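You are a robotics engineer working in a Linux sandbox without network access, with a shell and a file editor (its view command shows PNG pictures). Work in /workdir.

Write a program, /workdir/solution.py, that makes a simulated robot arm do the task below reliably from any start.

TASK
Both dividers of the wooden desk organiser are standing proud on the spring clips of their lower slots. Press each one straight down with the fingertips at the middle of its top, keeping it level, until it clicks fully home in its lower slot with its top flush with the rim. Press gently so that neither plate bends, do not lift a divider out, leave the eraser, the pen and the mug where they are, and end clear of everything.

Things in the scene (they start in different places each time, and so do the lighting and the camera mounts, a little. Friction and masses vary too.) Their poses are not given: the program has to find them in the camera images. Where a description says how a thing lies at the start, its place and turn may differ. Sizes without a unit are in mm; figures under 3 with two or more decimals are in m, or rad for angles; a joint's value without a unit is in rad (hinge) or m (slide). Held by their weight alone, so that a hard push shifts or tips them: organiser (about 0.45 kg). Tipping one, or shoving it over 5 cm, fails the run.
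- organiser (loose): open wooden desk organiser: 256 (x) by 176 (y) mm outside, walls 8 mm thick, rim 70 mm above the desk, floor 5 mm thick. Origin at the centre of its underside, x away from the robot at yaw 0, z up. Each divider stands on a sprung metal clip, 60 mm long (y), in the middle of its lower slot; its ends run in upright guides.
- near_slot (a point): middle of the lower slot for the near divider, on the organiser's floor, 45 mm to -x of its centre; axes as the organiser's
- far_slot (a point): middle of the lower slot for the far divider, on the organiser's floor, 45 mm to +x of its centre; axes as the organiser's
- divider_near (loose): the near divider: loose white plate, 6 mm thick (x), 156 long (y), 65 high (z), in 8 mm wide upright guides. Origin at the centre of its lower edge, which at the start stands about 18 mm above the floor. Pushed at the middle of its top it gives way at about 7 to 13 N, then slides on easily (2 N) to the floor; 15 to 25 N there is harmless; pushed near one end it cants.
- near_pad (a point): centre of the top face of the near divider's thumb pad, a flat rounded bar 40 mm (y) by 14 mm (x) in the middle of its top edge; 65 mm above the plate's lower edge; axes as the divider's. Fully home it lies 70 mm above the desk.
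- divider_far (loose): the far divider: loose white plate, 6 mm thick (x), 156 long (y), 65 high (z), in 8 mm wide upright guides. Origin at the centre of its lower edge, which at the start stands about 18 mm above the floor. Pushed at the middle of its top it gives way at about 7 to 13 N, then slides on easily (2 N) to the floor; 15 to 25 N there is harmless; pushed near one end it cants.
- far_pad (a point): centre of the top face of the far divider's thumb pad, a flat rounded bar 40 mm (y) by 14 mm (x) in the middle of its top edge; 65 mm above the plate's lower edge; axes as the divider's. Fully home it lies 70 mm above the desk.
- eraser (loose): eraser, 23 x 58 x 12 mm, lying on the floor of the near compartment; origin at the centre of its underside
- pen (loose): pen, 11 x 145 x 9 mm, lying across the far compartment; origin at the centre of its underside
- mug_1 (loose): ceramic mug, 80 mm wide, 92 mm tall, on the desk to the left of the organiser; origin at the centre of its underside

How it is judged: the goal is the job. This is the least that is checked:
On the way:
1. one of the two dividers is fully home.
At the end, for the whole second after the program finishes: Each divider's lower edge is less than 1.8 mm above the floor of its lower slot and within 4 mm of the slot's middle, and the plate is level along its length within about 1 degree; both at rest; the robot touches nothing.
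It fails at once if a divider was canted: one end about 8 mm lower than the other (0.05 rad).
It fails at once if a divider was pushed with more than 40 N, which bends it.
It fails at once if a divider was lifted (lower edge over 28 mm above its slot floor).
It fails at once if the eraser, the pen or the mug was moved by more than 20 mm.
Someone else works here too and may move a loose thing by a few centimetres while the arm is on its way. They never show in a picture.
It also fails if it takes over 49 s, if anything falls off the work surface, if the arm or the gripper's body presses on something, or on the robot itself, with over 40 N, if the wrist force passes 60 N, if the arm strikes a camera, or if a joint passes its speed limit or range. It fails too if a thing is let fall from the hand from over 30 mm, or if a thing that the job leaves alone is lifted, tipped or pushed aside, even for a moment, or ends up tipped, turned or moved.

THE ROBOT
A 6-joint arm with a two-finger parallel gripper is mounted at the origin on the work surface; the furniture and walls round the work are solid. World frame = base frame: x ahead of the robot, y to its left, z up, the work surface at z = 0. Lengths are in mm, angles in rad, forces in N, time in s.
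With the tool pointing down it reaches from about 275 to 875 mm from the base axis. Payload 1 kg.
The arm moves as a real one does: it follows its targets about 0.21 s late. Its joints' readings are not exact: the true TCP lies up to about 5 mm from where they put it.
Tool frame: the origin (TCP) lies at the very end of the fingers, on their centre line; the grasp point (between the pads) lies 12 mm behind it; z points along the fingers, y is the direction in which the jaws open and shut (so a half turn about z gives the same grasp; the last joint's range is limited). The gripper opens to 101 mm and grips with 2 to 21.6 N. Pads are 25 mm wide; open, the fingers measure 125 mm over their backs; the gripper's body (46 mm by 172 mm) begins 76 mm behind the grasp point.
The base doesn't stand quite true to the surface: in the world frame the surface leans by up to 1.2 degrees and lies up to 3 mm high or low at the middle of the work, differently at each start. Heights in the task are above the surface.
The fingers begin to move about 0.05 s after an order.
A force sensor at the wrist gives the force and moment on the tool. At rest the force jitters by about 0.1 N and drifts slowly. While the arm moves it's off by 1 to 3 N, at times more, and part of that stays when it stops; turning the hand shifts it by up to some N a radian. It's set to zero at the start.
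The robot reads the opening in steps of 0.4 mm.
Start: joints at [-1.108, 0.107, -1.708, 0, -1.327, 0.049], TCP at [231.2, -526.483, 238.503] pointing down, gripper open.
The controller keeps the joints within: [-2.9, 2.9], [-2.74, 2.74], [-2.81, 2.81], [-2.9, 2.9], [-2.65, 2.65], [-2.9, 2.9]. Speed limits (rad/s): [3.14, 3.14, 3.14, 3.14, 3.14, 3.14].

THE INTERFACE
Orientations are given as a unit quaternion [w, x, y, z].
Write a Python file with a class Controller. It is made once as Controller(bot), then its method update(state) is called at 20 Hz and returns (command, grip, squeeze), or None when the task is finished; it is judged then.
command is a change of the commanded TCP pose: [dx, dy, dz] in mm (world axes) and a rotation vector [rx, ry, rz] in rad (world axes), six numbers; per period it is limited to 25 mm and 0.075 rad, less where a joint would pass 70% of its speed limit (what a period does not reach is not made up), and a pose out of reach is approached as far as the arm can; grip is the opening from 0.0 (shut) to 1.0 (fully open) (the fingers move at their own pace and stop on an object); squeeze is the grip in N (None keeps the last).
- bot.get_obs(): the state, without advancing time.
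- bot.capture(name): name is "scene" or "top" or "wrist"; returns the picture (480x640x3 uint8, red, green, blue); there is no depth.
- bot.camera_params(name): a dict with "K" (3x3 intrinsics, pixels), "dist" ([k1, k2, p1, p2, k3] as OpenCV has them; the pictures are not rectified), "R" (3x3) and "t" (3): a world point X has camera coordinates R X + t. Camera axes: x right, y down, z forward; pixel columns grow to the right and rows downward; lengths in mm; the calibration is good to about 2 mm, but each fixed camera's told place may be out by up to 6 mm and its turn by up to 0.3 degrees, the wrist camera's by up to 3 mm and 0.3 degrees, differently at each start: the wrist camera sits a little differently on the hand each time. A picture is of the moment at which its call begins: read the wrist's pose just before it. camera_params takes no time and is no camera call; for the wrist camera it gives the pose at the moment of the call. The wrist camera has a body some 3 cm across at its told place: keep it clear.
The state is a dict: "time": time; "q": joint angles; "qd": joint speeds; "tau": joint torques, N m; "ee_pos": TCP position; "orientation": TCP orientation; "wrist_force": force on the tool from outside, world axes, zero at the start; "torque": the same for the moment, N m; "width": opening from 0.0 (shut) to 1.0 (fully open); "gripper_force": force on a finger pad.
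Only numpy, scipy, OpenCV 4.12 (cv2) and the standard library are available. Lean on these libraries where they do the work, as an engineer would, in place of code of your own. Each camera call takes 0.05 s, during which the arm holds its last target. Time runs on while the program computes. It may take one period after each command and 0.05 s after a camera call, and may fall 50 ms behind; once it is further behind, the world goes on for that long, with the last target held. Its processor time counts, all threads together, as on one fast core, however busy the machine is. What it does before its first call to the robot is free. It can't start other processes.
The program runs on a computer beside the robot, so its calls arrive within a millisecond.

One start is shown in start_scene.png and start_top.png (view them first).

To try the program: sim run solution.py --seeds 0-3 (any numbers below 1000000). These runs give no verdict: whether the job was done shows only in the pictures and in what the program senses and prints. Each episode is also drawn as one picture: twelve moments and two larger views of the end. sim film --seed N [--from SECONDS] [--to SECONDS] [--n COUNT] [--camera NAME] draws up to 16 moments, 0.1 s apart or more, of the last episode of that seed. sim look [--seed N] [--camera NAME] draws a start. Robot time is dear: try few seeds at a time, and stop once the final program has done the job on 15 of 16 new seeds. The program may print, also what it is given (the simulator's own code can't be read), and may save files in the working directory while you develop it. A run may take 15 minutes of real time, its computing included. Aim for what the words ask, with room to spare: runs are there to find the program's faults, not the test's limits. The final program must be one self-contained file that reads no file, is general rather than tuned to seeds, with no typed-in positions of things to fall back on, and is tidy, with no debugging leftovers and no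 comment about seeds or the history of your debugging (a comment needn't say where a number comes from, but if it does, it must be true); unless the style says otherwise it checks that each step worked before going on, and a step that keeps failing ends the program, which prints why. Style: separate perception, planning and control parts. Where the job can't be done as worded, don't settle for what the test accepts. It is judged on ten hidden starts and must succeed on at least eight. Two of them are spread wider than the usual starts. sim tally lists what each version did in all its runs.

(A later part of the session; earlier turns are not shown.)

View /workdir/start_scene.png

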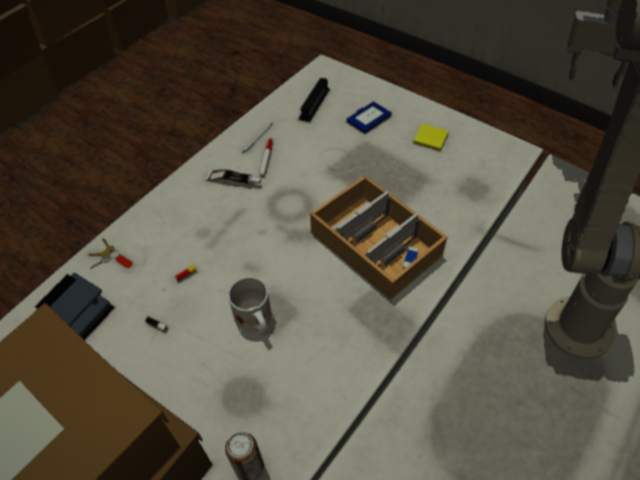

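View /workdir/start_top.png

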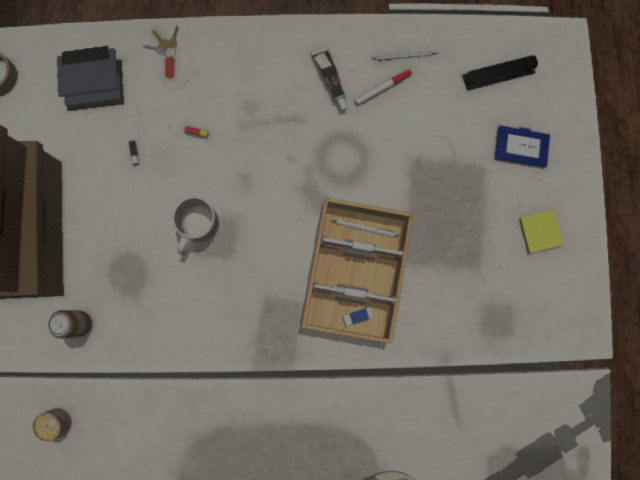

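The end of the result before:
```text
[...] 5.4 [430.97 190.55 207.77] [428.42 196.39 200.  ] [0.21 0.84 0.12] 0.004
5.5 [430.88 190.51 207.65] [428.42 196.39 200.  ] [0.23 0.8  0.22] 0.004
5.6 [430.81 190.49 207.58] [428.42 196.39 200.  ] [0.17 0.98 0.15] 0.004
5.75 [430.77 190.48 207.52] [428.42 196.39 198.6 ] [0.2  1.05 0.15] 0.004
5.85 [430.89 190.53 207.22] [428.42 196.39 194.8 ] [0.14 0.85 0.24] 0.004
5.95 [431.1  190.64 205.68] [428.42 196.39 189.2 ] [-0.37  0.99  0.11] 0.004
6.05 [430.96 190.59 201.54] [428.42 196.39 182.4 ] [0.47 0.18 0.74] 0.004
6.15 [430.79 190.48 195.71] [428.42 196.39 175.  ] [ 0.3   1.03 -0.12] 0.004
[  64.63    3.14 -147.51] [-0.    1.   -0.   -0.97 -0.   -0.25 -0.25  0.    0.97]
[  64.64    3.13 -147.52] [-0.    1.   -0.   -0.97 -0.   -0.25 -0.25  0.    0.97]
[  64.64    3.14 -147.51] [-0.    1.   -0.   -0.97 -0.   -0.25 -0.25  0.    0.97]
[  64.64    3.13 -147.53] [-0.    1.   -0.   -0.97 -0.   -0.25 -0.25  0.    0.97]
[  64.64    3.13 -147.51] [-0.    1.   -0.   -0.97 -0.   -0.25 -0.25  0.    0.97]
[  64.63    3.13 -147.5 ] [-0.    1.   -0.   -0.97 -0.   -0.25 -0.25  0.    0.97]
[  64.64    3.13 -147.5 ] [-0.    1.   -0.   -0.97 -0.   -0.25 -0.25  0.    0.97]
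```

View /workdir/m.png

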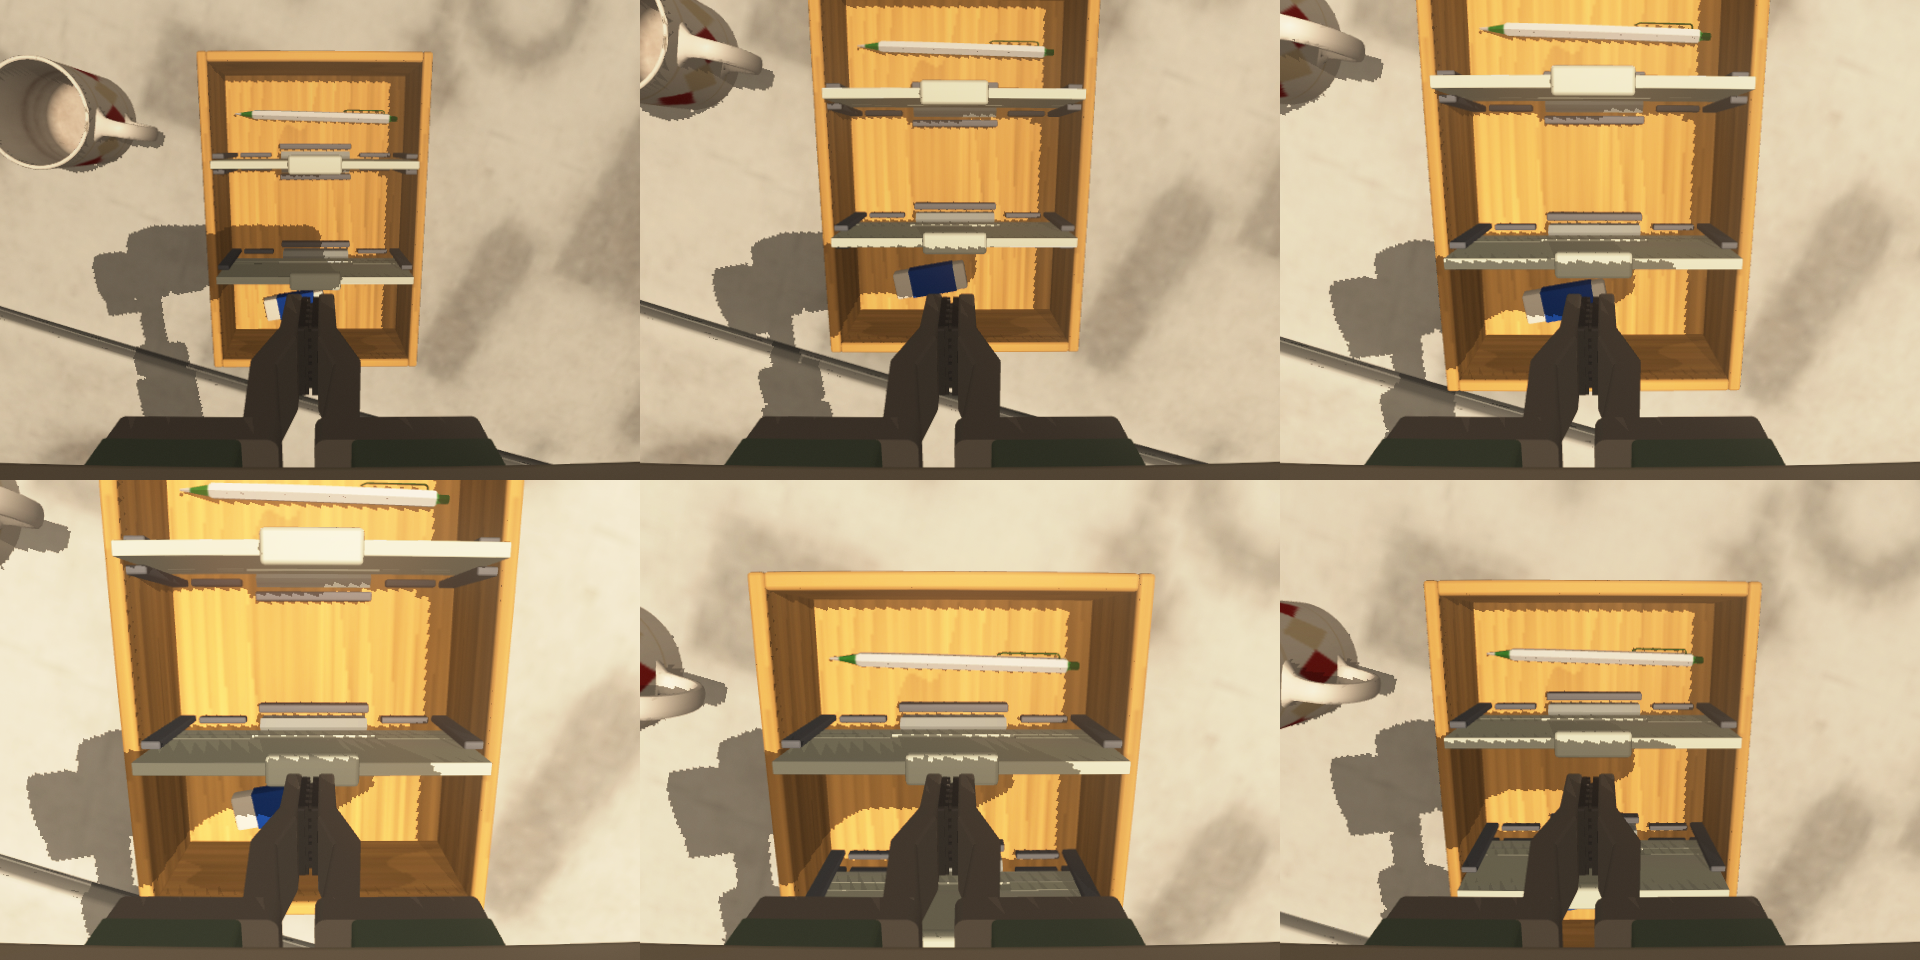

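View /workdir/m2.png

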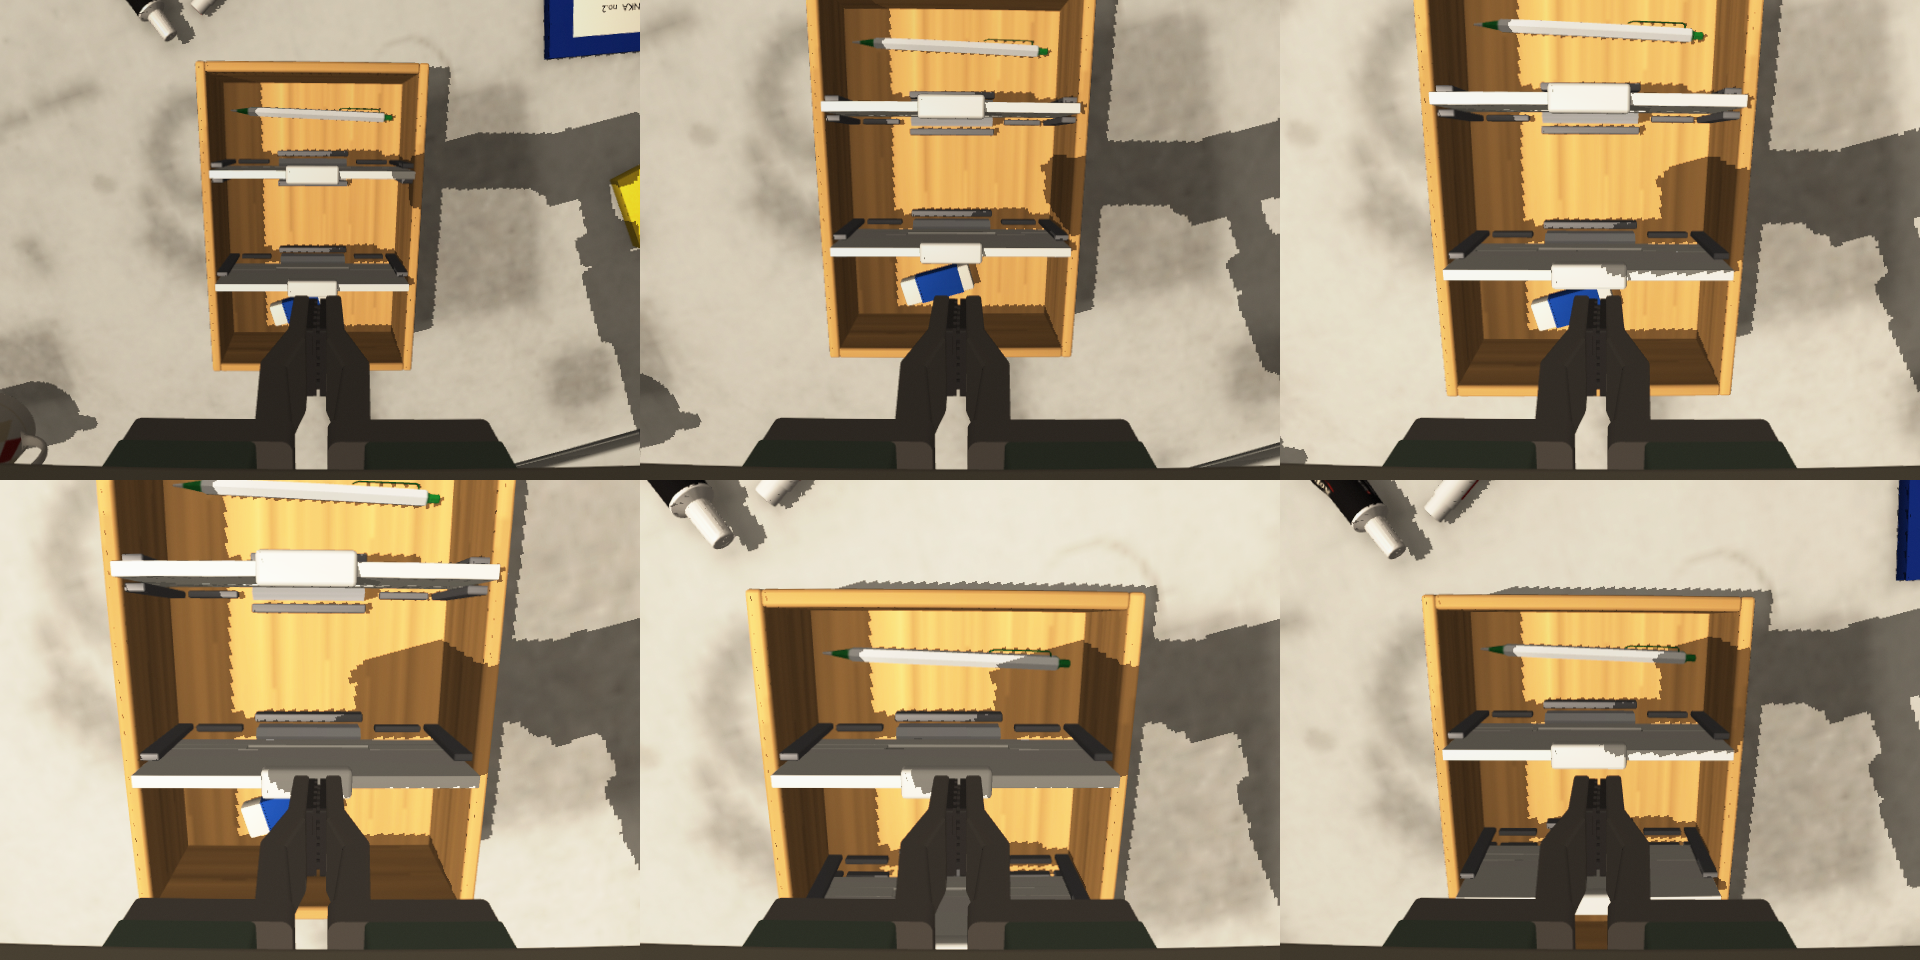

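```bash
cd /workdir; python3 -c "
import pickle,cv2,numpy as np
log,tr=pickle.load(open('data/e_471_210.pkl','rb'))
log2,tr=pickle.load(open('data/e_627_4.pkl','rb'))
def ch(im):
    f=im.astype('f4');c=(f[...,0]-f[...,2])/(f.sum(2)+10);return cv2.cvtColor(np.clip(c*600,0,255).astype('u1'),cv2.COLOR_GRAY2BGR)
a=cv2.resize(log[6]['im'][220:420,120:520,::-1],None,fx=2.4,fy=2.4,interpolation=cv2.INTER_CUBIC)
b=cv2.resize((255*(log2[5]['im'][220:420,120:520,::-1]/255.)**.6).astype('u1'),None,fx=2.4,fy=2.4,interpolation=cv2.INTER_CUBIC)
cv2.imwrite('m.png',np.vstack([np.hstack([a,b]),np.hstack([ch(log[3]['im']),ch(log[6]['im']),ch(log2[0]['im'])])]))
"
```

View /workdir/m.png

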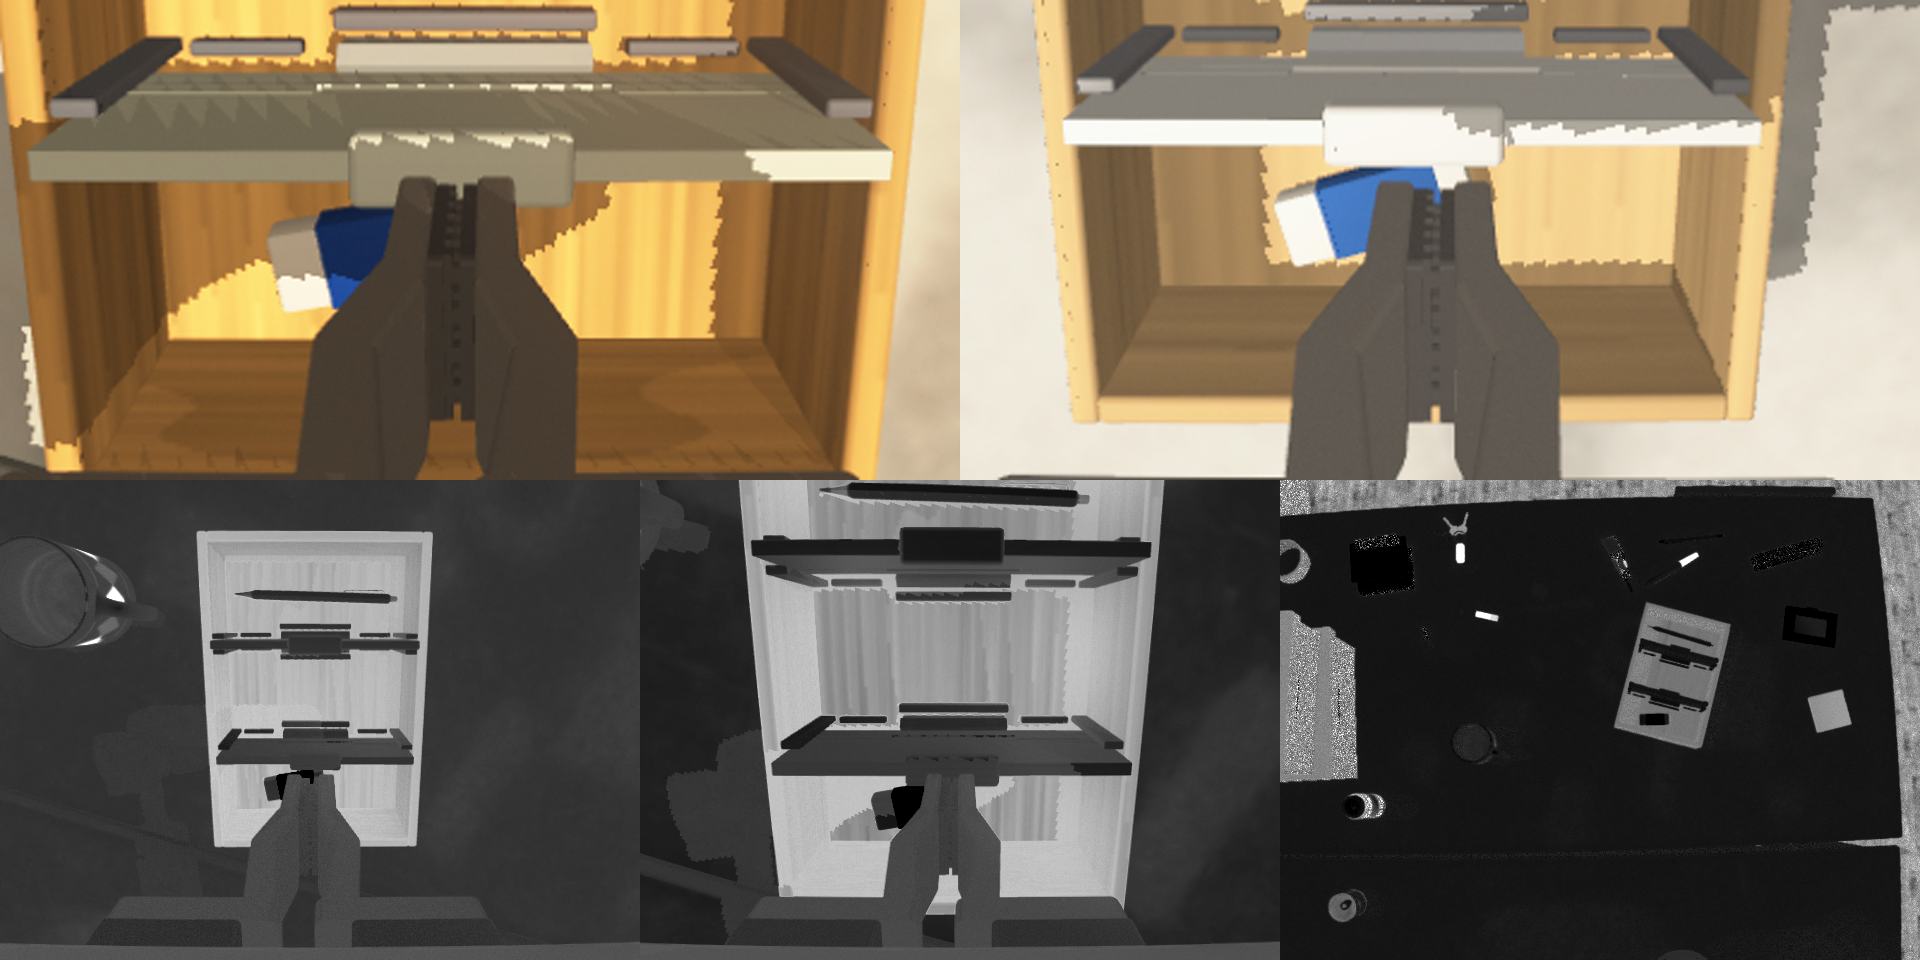

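```bash
cd /workdir; cat > part1.py <<'E'
"""Press both dividers of the desk organiser home with the shut fingertips.

Perception fits a model of the organiser's rim and dividers to colour edges,
planning turns that model into hand poses, and control moves the arm and presses
under force feedback. Units are mm, rad, N and s.
"""
from dataclasses import dataclass

import cv2
import numpy as np
from scipy.optimize import least_squares
from scipy.spatial.transform import Rotation

cv2.setNumThreads(1)

# The organiser, in its own frame.
HALF_LENGTH, HALF_WIDTH, RIM_HEIGHT = 128.0, 88.0, 70.0
SLOT_X = (-45.0, 45.0)
DIVIDER_NAMES = ("near", "far")
PLATE_HALF_LENGTH, PLATE_HALF_THICKNESS = 78.0, 3.0
PROUD = 18.0


class StepFailed(Exception):
    """A step did not work; the message says why."""


def hand_pose(state):
    """Position and rotation of the TCP in a robot state."""
    w, x, y, z = state["orientation"]
    return np.array(state["ee_pos"], float), Rotation.from_quat([x, y, z, w])


# ---------------------------------------------------------------- perception

@dataclass
class Organiser:
    """Pose of the organiser and of the dividers in it."""

    # x, y, z of the rim's centre; roll, pitch, yaw; then for each divider the
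    # offset x, y, z of its pad from where it lies when fully home.
    params: np.ndarray

    @classmethod
    def level_at(cls, x, y, yaw, lifts=(PROUD, PROUD)):
        return cls(np.array([x, y, RIM_HEIGHT, 0, 0, yaw, 0, 0, lifts[0], 0, 0, lifts[1]], float))

    @property
    def centre(self):
        return self.params[:3]

    @property
    def yaw(self):
        return self.params[5]

    @property
    def rotation(self):
        return Rotation.from_euler("xyz", self.params[3:6])

    @property
    def up(self):
        return self.rotation.apply([0.0, 0.0, 1.0])

    def lift(self, index):
        """Height of a divider's top above the rim."""
        return self.params[8 + 3 * index]

    def to_world(self, points, parts):
        """Place model points: part 0 is the rim, parts 1 and 2 are the dividers."""
        offsets = np.vstack([np.zeros(3), self.params[6:].reshape(2, 3)])
        return self.rotation.apply(points + offsets[parts]) + self.centre

    def pad(self, index):
        return self.to_world(np.array([SLOT_X[index], 0.0, 0.0]), index + 1)


class View:
    """One picture with its camera model."""

    def __init__(self, image, camera):
        self.image = image
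        self.K, self.dist, self.R, self.t = (np.array(camera[k], float) for k in ("K", "dist", "R", "t"))
        self.usable = np.ones(image.shape[:2], np.uint8)
        # Red minus blue over brightness: high on wood, and nearly the same in sun and shade.
        rgb = image.astype(np.float32)
        self.warmth = (rgb[..., 0] - rgb[..., 2]) / (rgb[..., 0] + rgb[..., 1] + rgb[..., 2] + 10.0)

    @property
    def position(self):
        return -self.R.T @ self.t

    def project(self, points):
        in_camera = np.atleast_2d(points) @ self.R.T + self.t
        return cv2.projectPoints(in_camera, np.zeros(3), np.zeros(3), self.K, self.dist)[0][:, 0]

    def sample(self, layer, pixels):
        pixels = pixels.astype(np.float32)
        return cv2.remap(layer, pixels[..., 0], pixels[..., 1], cv2.INTER_LINEAR)


class WristView(View):
    """A wrist picture in which the hand, with its fingers shut, is masked out."""

    # Generous boxes round the fingers and the body: half x, half y, z from, z to (tool frame).
    HAND_BOXES = ((14, 14, -15, 0), (18, 21, -45, -15), (18, 21, -88, -45), (27, 90, -92, -82))

    def __init__(self, image, camera, state, mount_error):
        super().__init__(image, camera)
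        self.tcp, self.hand = hand_pose(state)
        self.t = self.t - self.R @ self.hand.apply(mount_error)
        for half_x, half_y, z0, z1 in self.HAND_BOXES:
            corners = [(x, y, z) for x in (-half_x, half_x) for y in (-half_y, half_y) for z in (z0, z1)]
            outline = cv2.convexHull(np.round(self.project_tool(corners)).astype(np.int32))
            cv2.fillConvexPoly(self.usable, outline, 0)

    def project_tool(self, points):
        return self.project(self.hand.apply(np.array(points, float)) + self.tcp)


def search_organiser(view, centre, radius, yaws):
    """Coarse (x, y, yaw): the rectangle with the most wood inside and the least round it."""
    cell, band, min_score = 4.0, 16.0, 0.55
    reach = int((np.hypot(HALF_LENGTH, HALF_WIDTH) + 1.5 * band) / cell)
    half = int(radius / cell) + reach
    steps = np.arange(-half, half + 1) * cell
    x, y = np.meshgrid(centre[0] + steps, centre[1] + steps, indexing="ij")
    plane = np.stack([x, y, np.full_like(x, RIM_HEIGHT)], -1).reshape(-1, 3)
    pixels = view.project(plane).reshape(*x.shape, 2)
    seen = view.sample(view.usable.astype(np.float32), pixels) > 0.99
    if not seen.any():
        raise StepFailed("the camera does not cover the place searched")
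    warmth = view.sample(view.warmth, pixels)
    desk = np.percentile(warmth[seen], 25)
    wood = (np.clip((warmth - desk - 0.05) / 0.06, 0, 1) * 2 - 1) * seen

    local = np.arange(-reach, reach + 1) * cell
    u, v = np.meshgrid(local, local, indexing="ij")
    best = (-np.inf, None)
    for yaw in yaws:
        c, s = np.cos(yaw), np.sin(yaw)
        outside = np.maximum(abs(c * u + s * v) - HALF_LENGTH, abs(c * v - s * u) - HALF_WIDTH)
        weight = np.clip(-outside / cell, -1, 1) * (abs(outside) < band)
        weight /= abs(weight).sum()
        scores = cv2.matchTemplate(wood.astype(np.float32), weight.astype(np.float32), cv2.TM_CCORR)
        i, j = np.unravel_index(scores.argmax(), scores.shape)
        if scores[i, j] > best[0]:
            best = (scores[i, j], (x[i + reach, j + reach], y[i + reach, j + reach], yaw))
    if best[0] < min_score:
        raise StepFailed(f"no organiser in the picture (best match {best[0]:.2f})")
    return best[1]


@dataclass
class Outline:
    """Sample points on model edges, each with the direction from its pale side to its wooden side."""

    points: np.ndarray
    to_wood: np.ndarray
    parts: np.ndarray
    edges: np.ndarray

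    @classmethod
    def seen_from(cls, eye):
        """The edges that stand against a contrasting background, for an eye in the organiser's frame."""
        rows = []
        for side in (-1, 1):
            rows += [((x, side * HALF_WIDTH, 0), (0, -side, 0), 0, f"side{side}") for x in np.linspace(-120, 120, 41)]
            rows += [((side * HALF_LENGTH, y, 0), (-side, 0, 0), 0, f"end{side}") for y in np.linspace(-80, 80, 29)]
        for index, slot in enumerate(SLOT_X):
            away = np.sign(slot - eye[0])
            for side in (-1, 1):
                rows += [((slot + away * PLATE_HALF_THICKNESS, side * y, 0), (away, 0, 0), index + 1, f"top{index}")
                         for y in np.linspace(26, 64, 12)]
                rows += [((slot + x, side * PLATE_HALF_LENGTH, 0), (0, side, 0), index + 1, f"tip{index}{side}")
                         for x in np.linspace(-1.5, 1.5, 5)]
        points, to_wood, parts, edges = zip(*rows)
        return cls(np.array(points, float), np.array(to_wood, float), np.array(parts), np.array(edges))


def find_edges(view, model, outline, span):
    """Look up to span pixels across each model edge for its step in warmth.

    Returns the pixels of the steps, the search directions, and which samples are in sight and found.
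    """
    min_step = 0.025
    pixels = view.project(model.to_world(outline.points, outline.parts))
    along = np.cross(outline.to_wood, [0, 0, 1])
    tangent, across = (view.project(model.to_world(outline.points + d, outline.parts)) - pixels
                       for d in (along, outline.to_wood))
    normal = tangent[:, ::-1] * [1, -1] / np.linalg.norm(tangent, axis=1, keepdims=True)
    normal *= np.sign((normal * across).sum(1, keepdims=True))

    offsets = np.arange(-span - 2, span + 3, dtype=float)
    rays = pixels[:, None] + offsets[:, None] * normal[:, None]
    in_sight = view.sample(view.usable.astype(np.float32), rays).min(1) > 0.99
    slope = np.gradient(view.sample(view.warmth, rays), axis=1)
    nearness = np.exp(-0.5 * (offsets / span) ** 2)
    peak = (slope * nearness)[:, 2:-2].argmax(1) + 2
    around = np.take_along_axis(slope, peak[:, None] + [-1, 0, 1], 1).clip(0)
    shift = offsets[peak] + (around[:, 2] - around[:, 0]) / (around.sum(1) + 1e-9)
    return pixels + shift[:, None] * normal, normal, in_sight, in_sight & (around[:, 1] > min_step)


def fit_organiser(view, guess, tilt_known):
    """Refine a guess against a wrist picture. Returns the model and, per edge in sight, its share that fits."""
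    tilt = 0.002 if tilt_known else 0.015
    spread = np.array([20, 20, 8, tilt, tilt, 0.1] + [0.7, 1.5, 10] * 2)
    expected = guess.params.copy()
    expected[[6, 7, 9, 10]] = 0.0
    outline = Outline.seen_from(guess.rotation.inv().apply(view.position - guess.centre))
    model = guess
    for span in (14, 7, 3):
        targets, normal, in_sight, found = find_edges(view, model, outline, span)

        def misfit(params):
            pixels = view.project(Organiser(params).to_world(outline.points, outline.parts))
            return ((pixels - targets) * normal).sum(1)

        def residuals(params):
            error, scale = misfit(params)[found], span / 5
            return np.r_[scale * np.arcsinh(error / scale) / np.hypot(1, error / (4 * scale)) ** 0.5,
                         (params - expected) / spread]

        model = Organiser(least_squares(residuals, model.params, x_scale=spread, ftol=1e-3, max_nfev=10).x)
    fits = found & (abs(misfit(model.params)) < 1.5)
    support = {}
    for edge in np.unique(outline.edges):
        samples = in_sight & (outline.edges == edge)
        if samples.sum() >= 4:
            support[str(edge)] = fits[samples].mean()
    return model, support
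E
cat > t1.py <<'E'
import pickle,glob,time,sys
exec(open('part1.py').read())
np.set_printoptions(precision=2,suppress=True,linewidth=220)
ims=[]
for f in sorted(glob.glob('data/e_*.pkl')):
    log,tr=pickle.load(open(f,'rb'))
    t=time.process_time()
    r=search_organiser(View(log[0]['im'],log[0]['c']),(560,0),380,np.radians(np.arange(-90,90,4)));print(f,r,time.process_time()-t)
    m=None
    for l in log[3:]:
        t=time.process_time()
        v=WristView(l['im'],l['c'],l['o'],np.zeros(3))
        if m is None:
            r=search_organiser(v,r[:2],80,r[2]+np.radians(np.arange(-24,25,2)));print(r)
            m=Organiser.level_at(*r)
        m,s=fit_organiser(v,m,False)
        p=m.params.copy();p[3:6]*=57.3
        print(p,{k:round(float(x),1) for k,x in s.items()},round(time.process_time()-t,3))
        im=l['im'][...,::-1].copy(); im[v.usable==0]//=2; im[v.usable==0,2]+=50
        o=Outline.seen_from(m.rotation.inv().apply(v.position-m.centre))
        for q in v.project(m.to_world(o.points,o.parts)): cv2.circle(im,tuple(np.round(q).astype(int)),1,(255,0,0),-1)
        ims.append(im)
cv2.imwrite('m.png',np.vstack([np.hstack(ims[i:i+3]) for i in range(0,9,3)]))
E
python3 t1.py
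```

View /workdir/m.png

```text
data/e_471_210.pkl (np.float64(472.0), np.float64(212.0), np.float64(0.3141592653589793)) 2.6595664269999997
(np.float64(472.0), np.float64(208.0), np.float64(0.3141592653589793))
[472.81 206.75  71.25   0.07   0.54  17.89   0.2   -0.12  16.5   -0.51  -0.2   16.49] {'end1': 1.0, 'side-1': 1.0, 'side1': 1.0, 'tip0-1': 1.0, 'tip01': 1.0, 'tip1-1': 1.0, 'tip11': 1.0, 'top0': 1.0, 'top1': 0.9} 0.176
[473.01 206.28  71.43   0.26   0.72  17.87  -0.01  -0.11  16.16   0.17  -0.06  15.65] {'end-1': 1.0, 'side-1': 1.0, 'side1': 1.0, 'tip0-1': 1.0, 'tip01': 1.0, 'tip1-1': 1.0, 'tip11': 1.0, 'top0': 1.0, 'top1': 1.0} 0.07
[473.33 206.07  71.51   0.34   0.69  17.84   0.04  -0.11  15.86  -0.04  -0.12  15.76] {'side-1': 1.0, 'side1': 1.0, 'tip0-1': 1.0, 'tip01': 1.0, 'tip1-1': 1.0, 'tip11': 1.0, 'top0': 1.0, 'top1': 1.0} 0.078
[473.48 205.71  71.66   0.59   0.72  17.84   0.02   0.06  15.62  -0.02   0.01  15.55] {'side-1': 1.0, 'side1': 1.0, 'tip0-1': 1.0, 'tip01': 1.0, 'tip1-1': 1.0, 'tip11': 1.0, 'top0': 1.0, 'top1': 1.0} 0.07
[473.32 205.99  71.62   0.68   0.67  17.83  -0.     0.    15.62   0.12   0.09  15.63] {'end1': 1.0, 'side-1': 1.0, 'side1': 1.0, 'tip1-1': 1.0, 'tip11': 1.0, 'top1': 1.0} 0.074
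[473.2  206.24  71.41   0.61   0.62  17.83   0.     0.    15.62   0.1    0.    15.83] {'end1': 1.0, 'side-1': 1.0, 'side1': 1.0, 'tip1-1': 1.0, 'tip11': 1.0, 'top1': 1.0} 0.063
data/e_627_4.pkl (np.float64(628.0), np.float64(4.0), np.float64(-0.3141592653589793)) 0.9947335729999995
(np.float64(624.0), np.float64(4.0), np.float64(-0.2792526803190927))
[623.21   4.43  67.73   0.69  -0.24 -16.69   0.02   0.02  15.93   0.02  -0.04  15.85] {'end1': 1.0, 'side-1': 1.0, 'side1': 1.0, 'tip0-1': 1.0, 'tip01': 1.0, 'tip1-1': 1.0, 'tip11': 1.0, 'top0': 1.0, 'top1': 1.0} 0.189
[623.24   3.82  67.72   1.04  -0.25 -16.71  -0.05   0.14  15.75   0.05  -0.01  15.91] {'side-1': 1.0, 'side1': 1.0, 'tip0-1': 1.0, 'tip01': 1.0, 'tip1-1': 1.0, 'tip11': 1.0, 'top0': 1.0, 'top1': 0.9} 0.067
[623.19   3.62  67.72   1.19  -0.19 -16.75  -0.11   0.1   15.65   0.11   0.08  15.72] {'side-1': 1.0, 'side1': 1.0, 'tip0-1': 1.0, 'tip01': 1.0, 'tip1-1': 1.0, 'tip11': 1.0, 'top0': 1.0, 'top1': 0.9} 0.059
[623.23   3.49  67.79   1.19  -0.21 -16.75  -0.05   0.24  15.5    0.05   0.17  15.6 ] {'side-1': 1.0, 'side1': 1.0, 'tip0-1': 1.0, 'tip01': 1.0, 'tip1-1': 1.0, 'tip11': 1.0, 'top0': 1.0, 'top1': 0.9} 0.06
[623.41   4.29  67.7    1.04  -0.25 -16.74  -0.    -0.    15.5    0.03   0.13  15.44] {'end1': 1.0, 'side-1': 1.0, 'side1': 1.0, 'tip1-1': 1.0, 'tip11': 1.0, 'top1': 1.0} 0.066
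[623.37   4.29  67.8    1.06  -0.11 -16.67  -0.     0.    15.5   -0.07   0.05  15.52] {'end1': 1.0, 'side-1': 1.0, 'side1': 1.0, 'tip1-1': 1.0, 'tip11': 1.0, 'top1': 1.0} 0.06
```

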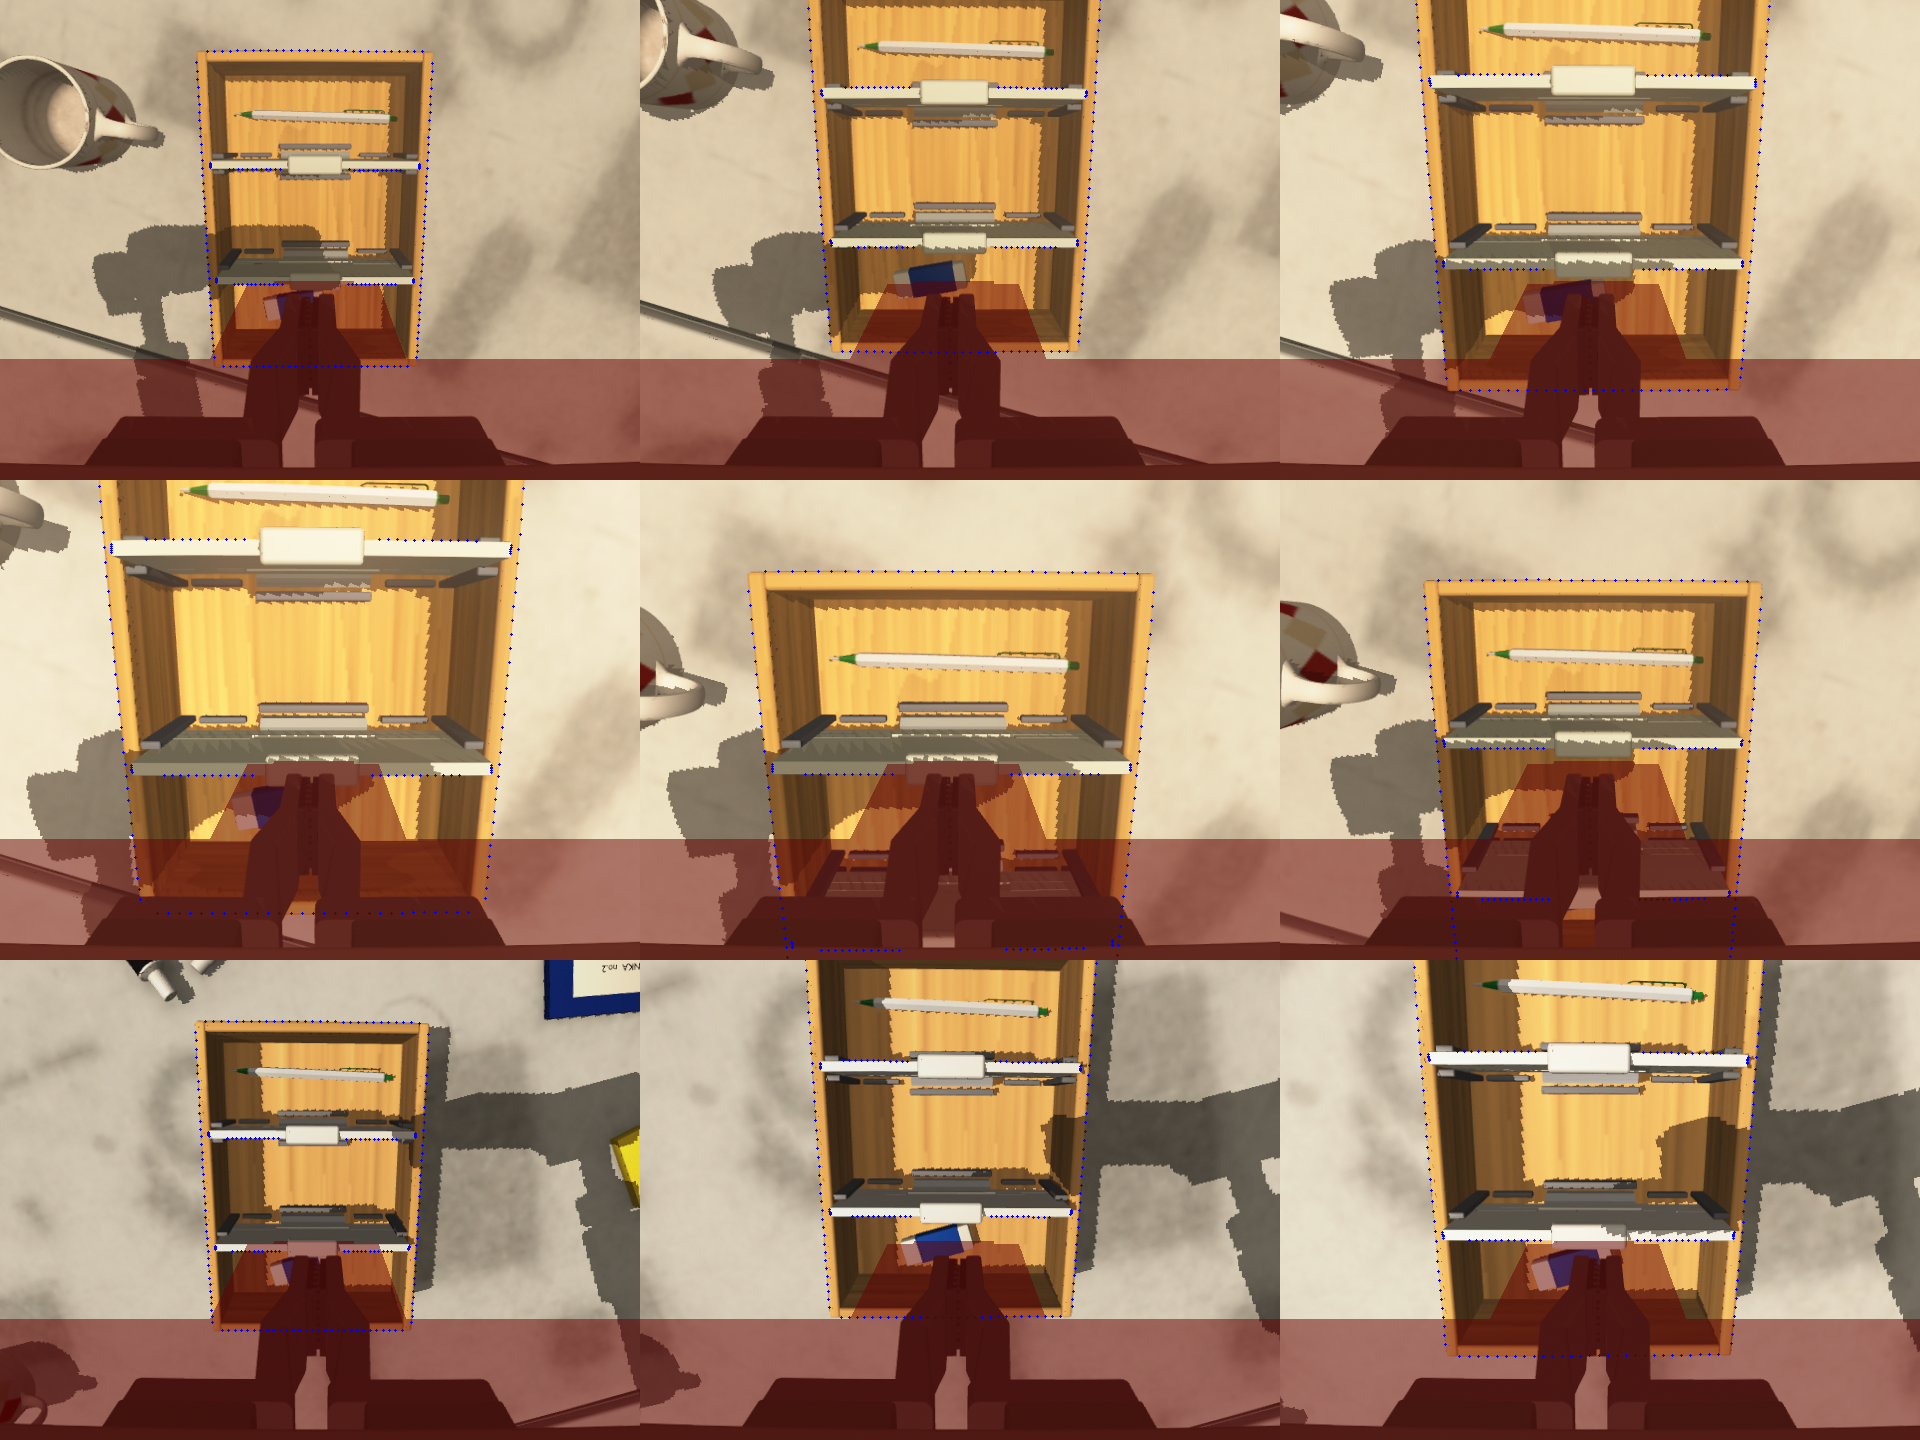

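```bash
cd /workdir; python3 - <<'E'
s=open('part1.py').read()
s=s.replace("((14, 14, -15, 0), (18, 21, -45, -15), (18, 21, -88, -45), (27, 90, -92, -82))","((12, 12, -15, 0), (15, 18, -45, -15), (15, 18, -88, -45), (18, 90, -92, -84))")
s=s.replace('''    def sample(self, layer, pixels):
        pixels = pixels.astype(np.float32)
        return cv2.remap(layer, pixels[..., 0], pixels[..., 1], cv2.INTER_LINEAR)
''','''    def project_grid(self, corner, cell, count):
        """Pixels of a square level grid of points: rows run along world x, columns along world y."""
        grid_to_camera = np.c_[self.R[:, 1] * cell, self.R[:, 0] * cell, self.R @ corner + self.t]
        return cv2.initUndistortRectifyMap(self.K, self.dist, np.linalg.inv(grid_to_camera), np.eye(3),
                                           (count, count), cv2.CV_32FC2)[0]

    def sample(self, pixels):
        """Warmth at an array of pixels, and whether each of them is usable."""
        warmth, usable = (cv2.remap(layer, pixels.astype(np.float32), None, cv2.INTER_LINEAR)
                          for layer in (self.warmth, self.usable))
        return warmth, usable > 0.99
''')
s=s.replace("np.ones(image.shape[:2], np.uint8)","np.ones(image.shape[:2], np.float32)")
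s=s.replace('''    steps = np.arange(-half, half + 1) * cell
    x, y = np.meshgrid(centre[0] + steps, centre[1] + steps, indexing="ij")
    plane = np.stack([x, y, np.full_like(x, RIM_HEIGHT)], -1).reshape(-1, 3)
    pixels = view.project(plane).reshape(*x.shape, 2)
    seen = view.sample(view.usable.astype(np.float32), pixels) > 0.99
''','''    corner = np.array([centre[0] - half * cell, centre[1] - half * cell, RIM_HEIGHT])
    warmth, seen = view.sample(view.project_grid(corner, cell, 2 * half + 1))
''').replace('''    warmth = view.sample(view.warmth, pixels)
''','')
s=s.replace("(x[i + reach, j + reach], y[i + reach, j + reach], yaw)","(corner[0] + (i + reach) * cell, corner[1] + (j + reach) * cell, yaw)")
s=s.replace('''    rays = pixels[:, None] + offsets[:, None] * normal[:, None]
    in_sight = view.sample(view.usable.astype(np.float32), rays).min(1) > 0.99
    slope = np.gradient(view.sample(view.warmth, rays), axis=1)
''','''    warmth, usable = view.sample(pixels[:, None] + offsets[:, None] * normal[:, None])
    in_sight = usable.all(1)
    slope = np.gradient(warmth, axis=1)
''')
s=s.replace("def fit_organiser(view, guess, tilt_known):","def fit_organiser(view, guess):").replace("    tilt = 0.002 if tilt_known else 0.015\n","").replace("tilt, tilt, 0.1","0.02, 0.02, 0.1").replace("expected[[6, 7, 9, 10]]","expected[[3, 4, 6, 7, 9, 10]]")
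s=s.replace('''            error, scale = misfit(params)[found], span / 5
            return np.r_[scale * np.arcsinh(error / scale) / np.hypot(1, error / (4 * scale)) ** 0.5,
                         (params - expected) / spread]

        model = Organiser(least_squares(residuals, model.params, x_scale=spread, ftol=1e-3, max_nfev=10).x)
''','''            return np.r_[misfit(params)[found] / (span / 7), (params - expected) / spread]

        result = least_squares(residuals, model.params, loss="cauchy", f_scale=2, x_scale=spread,
                               ftol=1e-3, max_nfev=12)
        model = Organiser(result.x)
''')
s+='''

def measure_mount_error(views):
    """How far the wrist camera sits from its told place (tool x, y), from where it sees the shut fingertips.

    The brightest value of each pixel over pictures of different backgrounds leaves only the hand dark.
    """
    view = views[-1]
    tip = np.array([FINGERTIP_HALF_WIDTH, 0.0, 0.0])
    told, step_x, step_y = view.project_tool([tip, tip + [1, 0, 0], tip + [0, 1, 0]])
    left, top = np.round(told).astype(int) - (50, 25)
    crops = [cv2.cvtColor(v.image[top:top + 65, left:left + 101], cv2.COLOR_RGB2GRAY) for v in views]
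    dark = cv2.threshold(np.max(crops, axis=0), 0, 1, cv2.THRESH_BINARY_INV | cv2.THRESH_OTSU)[1]
    first_row = int(np.argmax(dark.sum(1) > 15))
    columns = [np.flatnonzero(row) for row in dark[first_row + 4:first_row + 20]]
    if first_row == 0 or len(columns) < 16 or min(map(len, columns)) < 15:
        return None
    seen = (left + np.median([(c[0] + c[-1]) / 2 for c in columns]), top + first_row - 0.5)
    error = -np.linalg.solve(np.c_[step_x - told, step_y - told], seen - told)
    return np.r_[error, 0.0] if abs(error).max() < 6 else None
'''
s=s.replace("PROUD = 18.0\n","PROUD = 18.0\n\nFINGERTIP_HALF_WIDTH = 8.0\nPERIOD = 0.05\n")
open('part1.py','w').write(s)
E
sed -i 's/fit_organiser(v,m,False)/fit_organiser(v,m)/' t1.py; echo "    print(measure_mount_error([WristView(l['im'],l['c'],l['o'],np.zeros(3)) for l in log[3:]]))" > /tmp/l; sed -i '/ims.append(im)/r /tmp/l' t1.py; python3 t1.py
cat > probe_tail.py <<'E'

import pickle
class Controller:
    def __init__(s,bot):
        s.bot=bot; s.log=[]; s.tr=[]; s.g=s.run(); s.st=bot.get_obs()
        s.p,s.r=hand_pose(s.st); s.me=np.zeros(3)
    def snap(s,n):
        o=s.bot.get_obs(); c=s.bot.camera_params(n); im=s.bot.capture(n)
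        s.log.append(dict(n=n,o=o,c=c,im=im)); return WristView(im,c,o,s.me) if n=='wrist' else View(im,c)
    def move(s,p,r,T,views=None):
        p0,r0=s.p.copy(),s.r; rv=(r*r0.inv()).as_rotvec(); N=int(T*20)
        for i in range(1,N+1):
            u=i/N; u=u*u*(3-2*u)
            pn=p0+(p-p0)*u; rn=Rotation.from_rotvec(rv*u)*r0
            c=np.r_[pn-s.p,(rn*s.r.inv()).as_rotvec()]; s.p,s.r=pn,rn
            yield c
            if views is not None and i>20 and i%10==0: views.append(s.snap('wrist'))
        for i in range(16): yield np.zeros(6)
        s.p,s.r=hand_pose(s.st)
    def run(s):
        np.set_printoptions(precision=2,suppress=True,linewidth=200)
        r=search_organiser(s.snap('top'),(560,0),380,np.radians(np.arange(-90,90,4)))
        m=Organiser.level_at(*r); F=Rotation.from_euler('x',np.pi); vs=[]
        yield from s.move(m.centre+[0,0,200],m.rotation*F,3,vs)
        s.me=measure_mount_error(vs); print('mount',s.me)
        v=s.snap('wrist'); m=Organiser.level_at(*search_organiser(v,r[:2],80,r[2]+np.radians(np.arange(-24,25,2))))
        m,sup=fit_organiser(v,m); print(m.params)
        for i,vel in ((0,3),(1,6)):
            yield from s.move(m.pad(i)+22*m.up,m.rotation*F,1.2)
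            m,sup=fit_organiser(s.snap('wrist'),m); print(m.params,min(sup.values()))
            yield from s.move(m.pad(i)+9*m.up,m.rotation*F,.5)
            f0=s.st['wrist_force'].copy(); print('pad',m.pad(i))
            while (s.st['wrist_force']-f0)[2]<16 and s.p[2]>m.centre[2]-12:
                d=-m.up*vel*.05; s.p=s.p+d
                yield np.r_[d,0,0,0]
            for k in range(16): yield np.zeros(6)
            m,sup=fit_organiser(s.snap('wrist'),Organiser(np.where(np.arange(12)==8+3*i,0,m.params))); print('down',m.params,sup)
            yield from s.move(m.pad(i)+42*m.up,m.rotation*F,1)
            m,sup=fit_organiser(s.snap('wrist'),m); print('after',m.params,sup)
        pickle.dump((s.log,s.tr),open(f'data/p_{r[0]:.0f}_{r[1]:.0f}.pkl','wb'))
    def update(s,st):
        s.st=st; s.tr.append((st,s.p.copy()))
        c=next(s.g,None)
        return None if c is None else (c,0.,15)
E
cat part1.py probe_tail.py > probe.py
```

```text
data/e_471_210.pkl (np.float64(472.0), np.float64(212.0), np.float64(0.3141592653589793)) 0.164221929
(np.float64(472.0), np.float64(208.0), np.float64(0.3141592653589793))
[472.86 206.76  71.3    0.11   0.67  17.88   0.27  -0.13  16.4   -0.65  -0.2   16.49] {'end-1': 1.0, 'end1': 1.0, 'side-1': 1.0, 'side1': 1.0, 'tip0-1': 1.0, 'tip01': 1.0, 'tip1-1': 1.0, 'tip11': 1.0, 'top0': 1.0, 'top1': 0.9} 0.202
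[472.93 206.21  71.43   0.35   0.72  17.87   0.06  -0.08  16.15   0.27  -0.03  15.64] {'end-1': 1.0, 'side-1': 1.0, 'side1': 1.0, 'tip0-1': 1.0, 'tip01': 1.0, 'tip1-1': 1.0, 'tip11': 1.0, 'top0': 1.0, 'top1': 1.0} 0.069
[473.06 205.88  71.51   0.51   0.73  17.85   0.33  -0.04  15.79   0.26  -0.06  15.8 ] {'end-1': 1.0, 'side-1': 1.0, 'side1': 1.0, 'tip0-1': 1.0, 'tip01': 1.0, 'tip1-1': 1.0, 'tip11': 1.0, 'top0': 1.0, 'top1': 1.0} 0.065
[473.49 205.7   71.65   0.61   0.7   17.84   0.01   0.07  15.64  -0.01   0.01  15.53] {'side-1': 1.0, 'side1': 1.0, 'tip0-1': 1.0, 'tip01': 1.0, 'tip1-1': 1.0, 'tip11': 1.0, 'top0': 1.0, 'top1': 1.0} 0.057
[473.31 205.98  71.52   0.68   0.6   17.84  -0.    -0.    15.64   0.16   0.1   15.66] {'end1': 1.0, 'side-1': 1.0, 'side1': 1.0, 'tip1-1': 1.0, 'tip11': 1.0, 'top1': 1.0} 0.057
[473.19 206.28  71.45   0.49   0.64  17.84   0.    -0.    15.64   0.11  -0.03  15.82] {'end1': 1.0, 'side-1': 1.0, 'side1': 1.0, 'tip1-1': 1.0, 'tip11': 1.0, 'top1': 1.0} 0.055
[-1.16  1.67  0.  ]
data/e_627_4.pkl (np.float64(628.0), np.float64(4.0), np.float64(-0.3141592653589793)) 0.11801037599999997
(np.float64(624.0), np.float64(4.0), np.float64(-0.2792526803190927))
[623.15   4.27  67.67   1.15  -0.31 -16.69   0.07   0.18  16.01   0.05   0.11  15.85] {'end1': 1.0, 'side-1': 1.0, 'side1': 1.0, 'tip0-1': 1.0, 'tip01': 1.0, 'tip1-1': 1.0, 'tip11': 1.0, 'top0': 1.0, 'top1': 1.0} 0.162
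[623.19   3.86  67.73   0.99  -0.23 -16.71  -0.01   0.12  15.73   0.12  -0.02  15.92] {'end-1': 1.0, 'side-1': 1.0, 'side1': 1.0, 'tip0-1': 1.0, 'tip01': 1.0, 'tip1-1': 1.0, 'tip11': 1.0, 'top0': 1.0, 'top1': 0.9} 0.058
[623.1    3.72  67.73   1.06  -0.19 -16.75   0.01   0.05  15.63   0.25   0.03  15.71] {'end-1': 1.0, 'side-1': 1.0, 'side1': 1.0, 'tip0-1': 1.0, 'tip01': 1.0, 'tip1-1': 1.0, 'tip11': 1.0, 'top0': 1.0, 'top1': 0.9} 0.08
[623.25   3.5   67.77   1.18  -0.24 -16.76  -0.05   0.22  15.53   0.05   0.16  15.6 ] {'side-1': 1.0, 'side1': 1.0, 'tip0-1': 1.0, 'tip01': 1.0, 'tip1-1': 1.0, 'tip11': 1.0, 'top0': 1.0, 'top1': 0.9} 0.078
[623.42   4.3   67.81   1.    -0.18 -16.73   0.     0.    15.53   0.02   0.12  15.4 ] {'end1': 1.0, 'side-1': 1.0, 'side1': 1.0, 'tip1-1': 1.0, 'tip11': 1.0, 'top1': 1.0} 0.048
[623.39   4.35  67.76   1.    -0.13 -16.68  -0.    -0.    15.53  -0.05   0.01  15.55] {'end1': 1.0, 'side-1': 1.0, 'side1': 1.0, 'tip1-1': 1.0, 'tip11': 1.0, 'top1': 1.0} 0.081
[-0.4  -1.13  0.  ]
```

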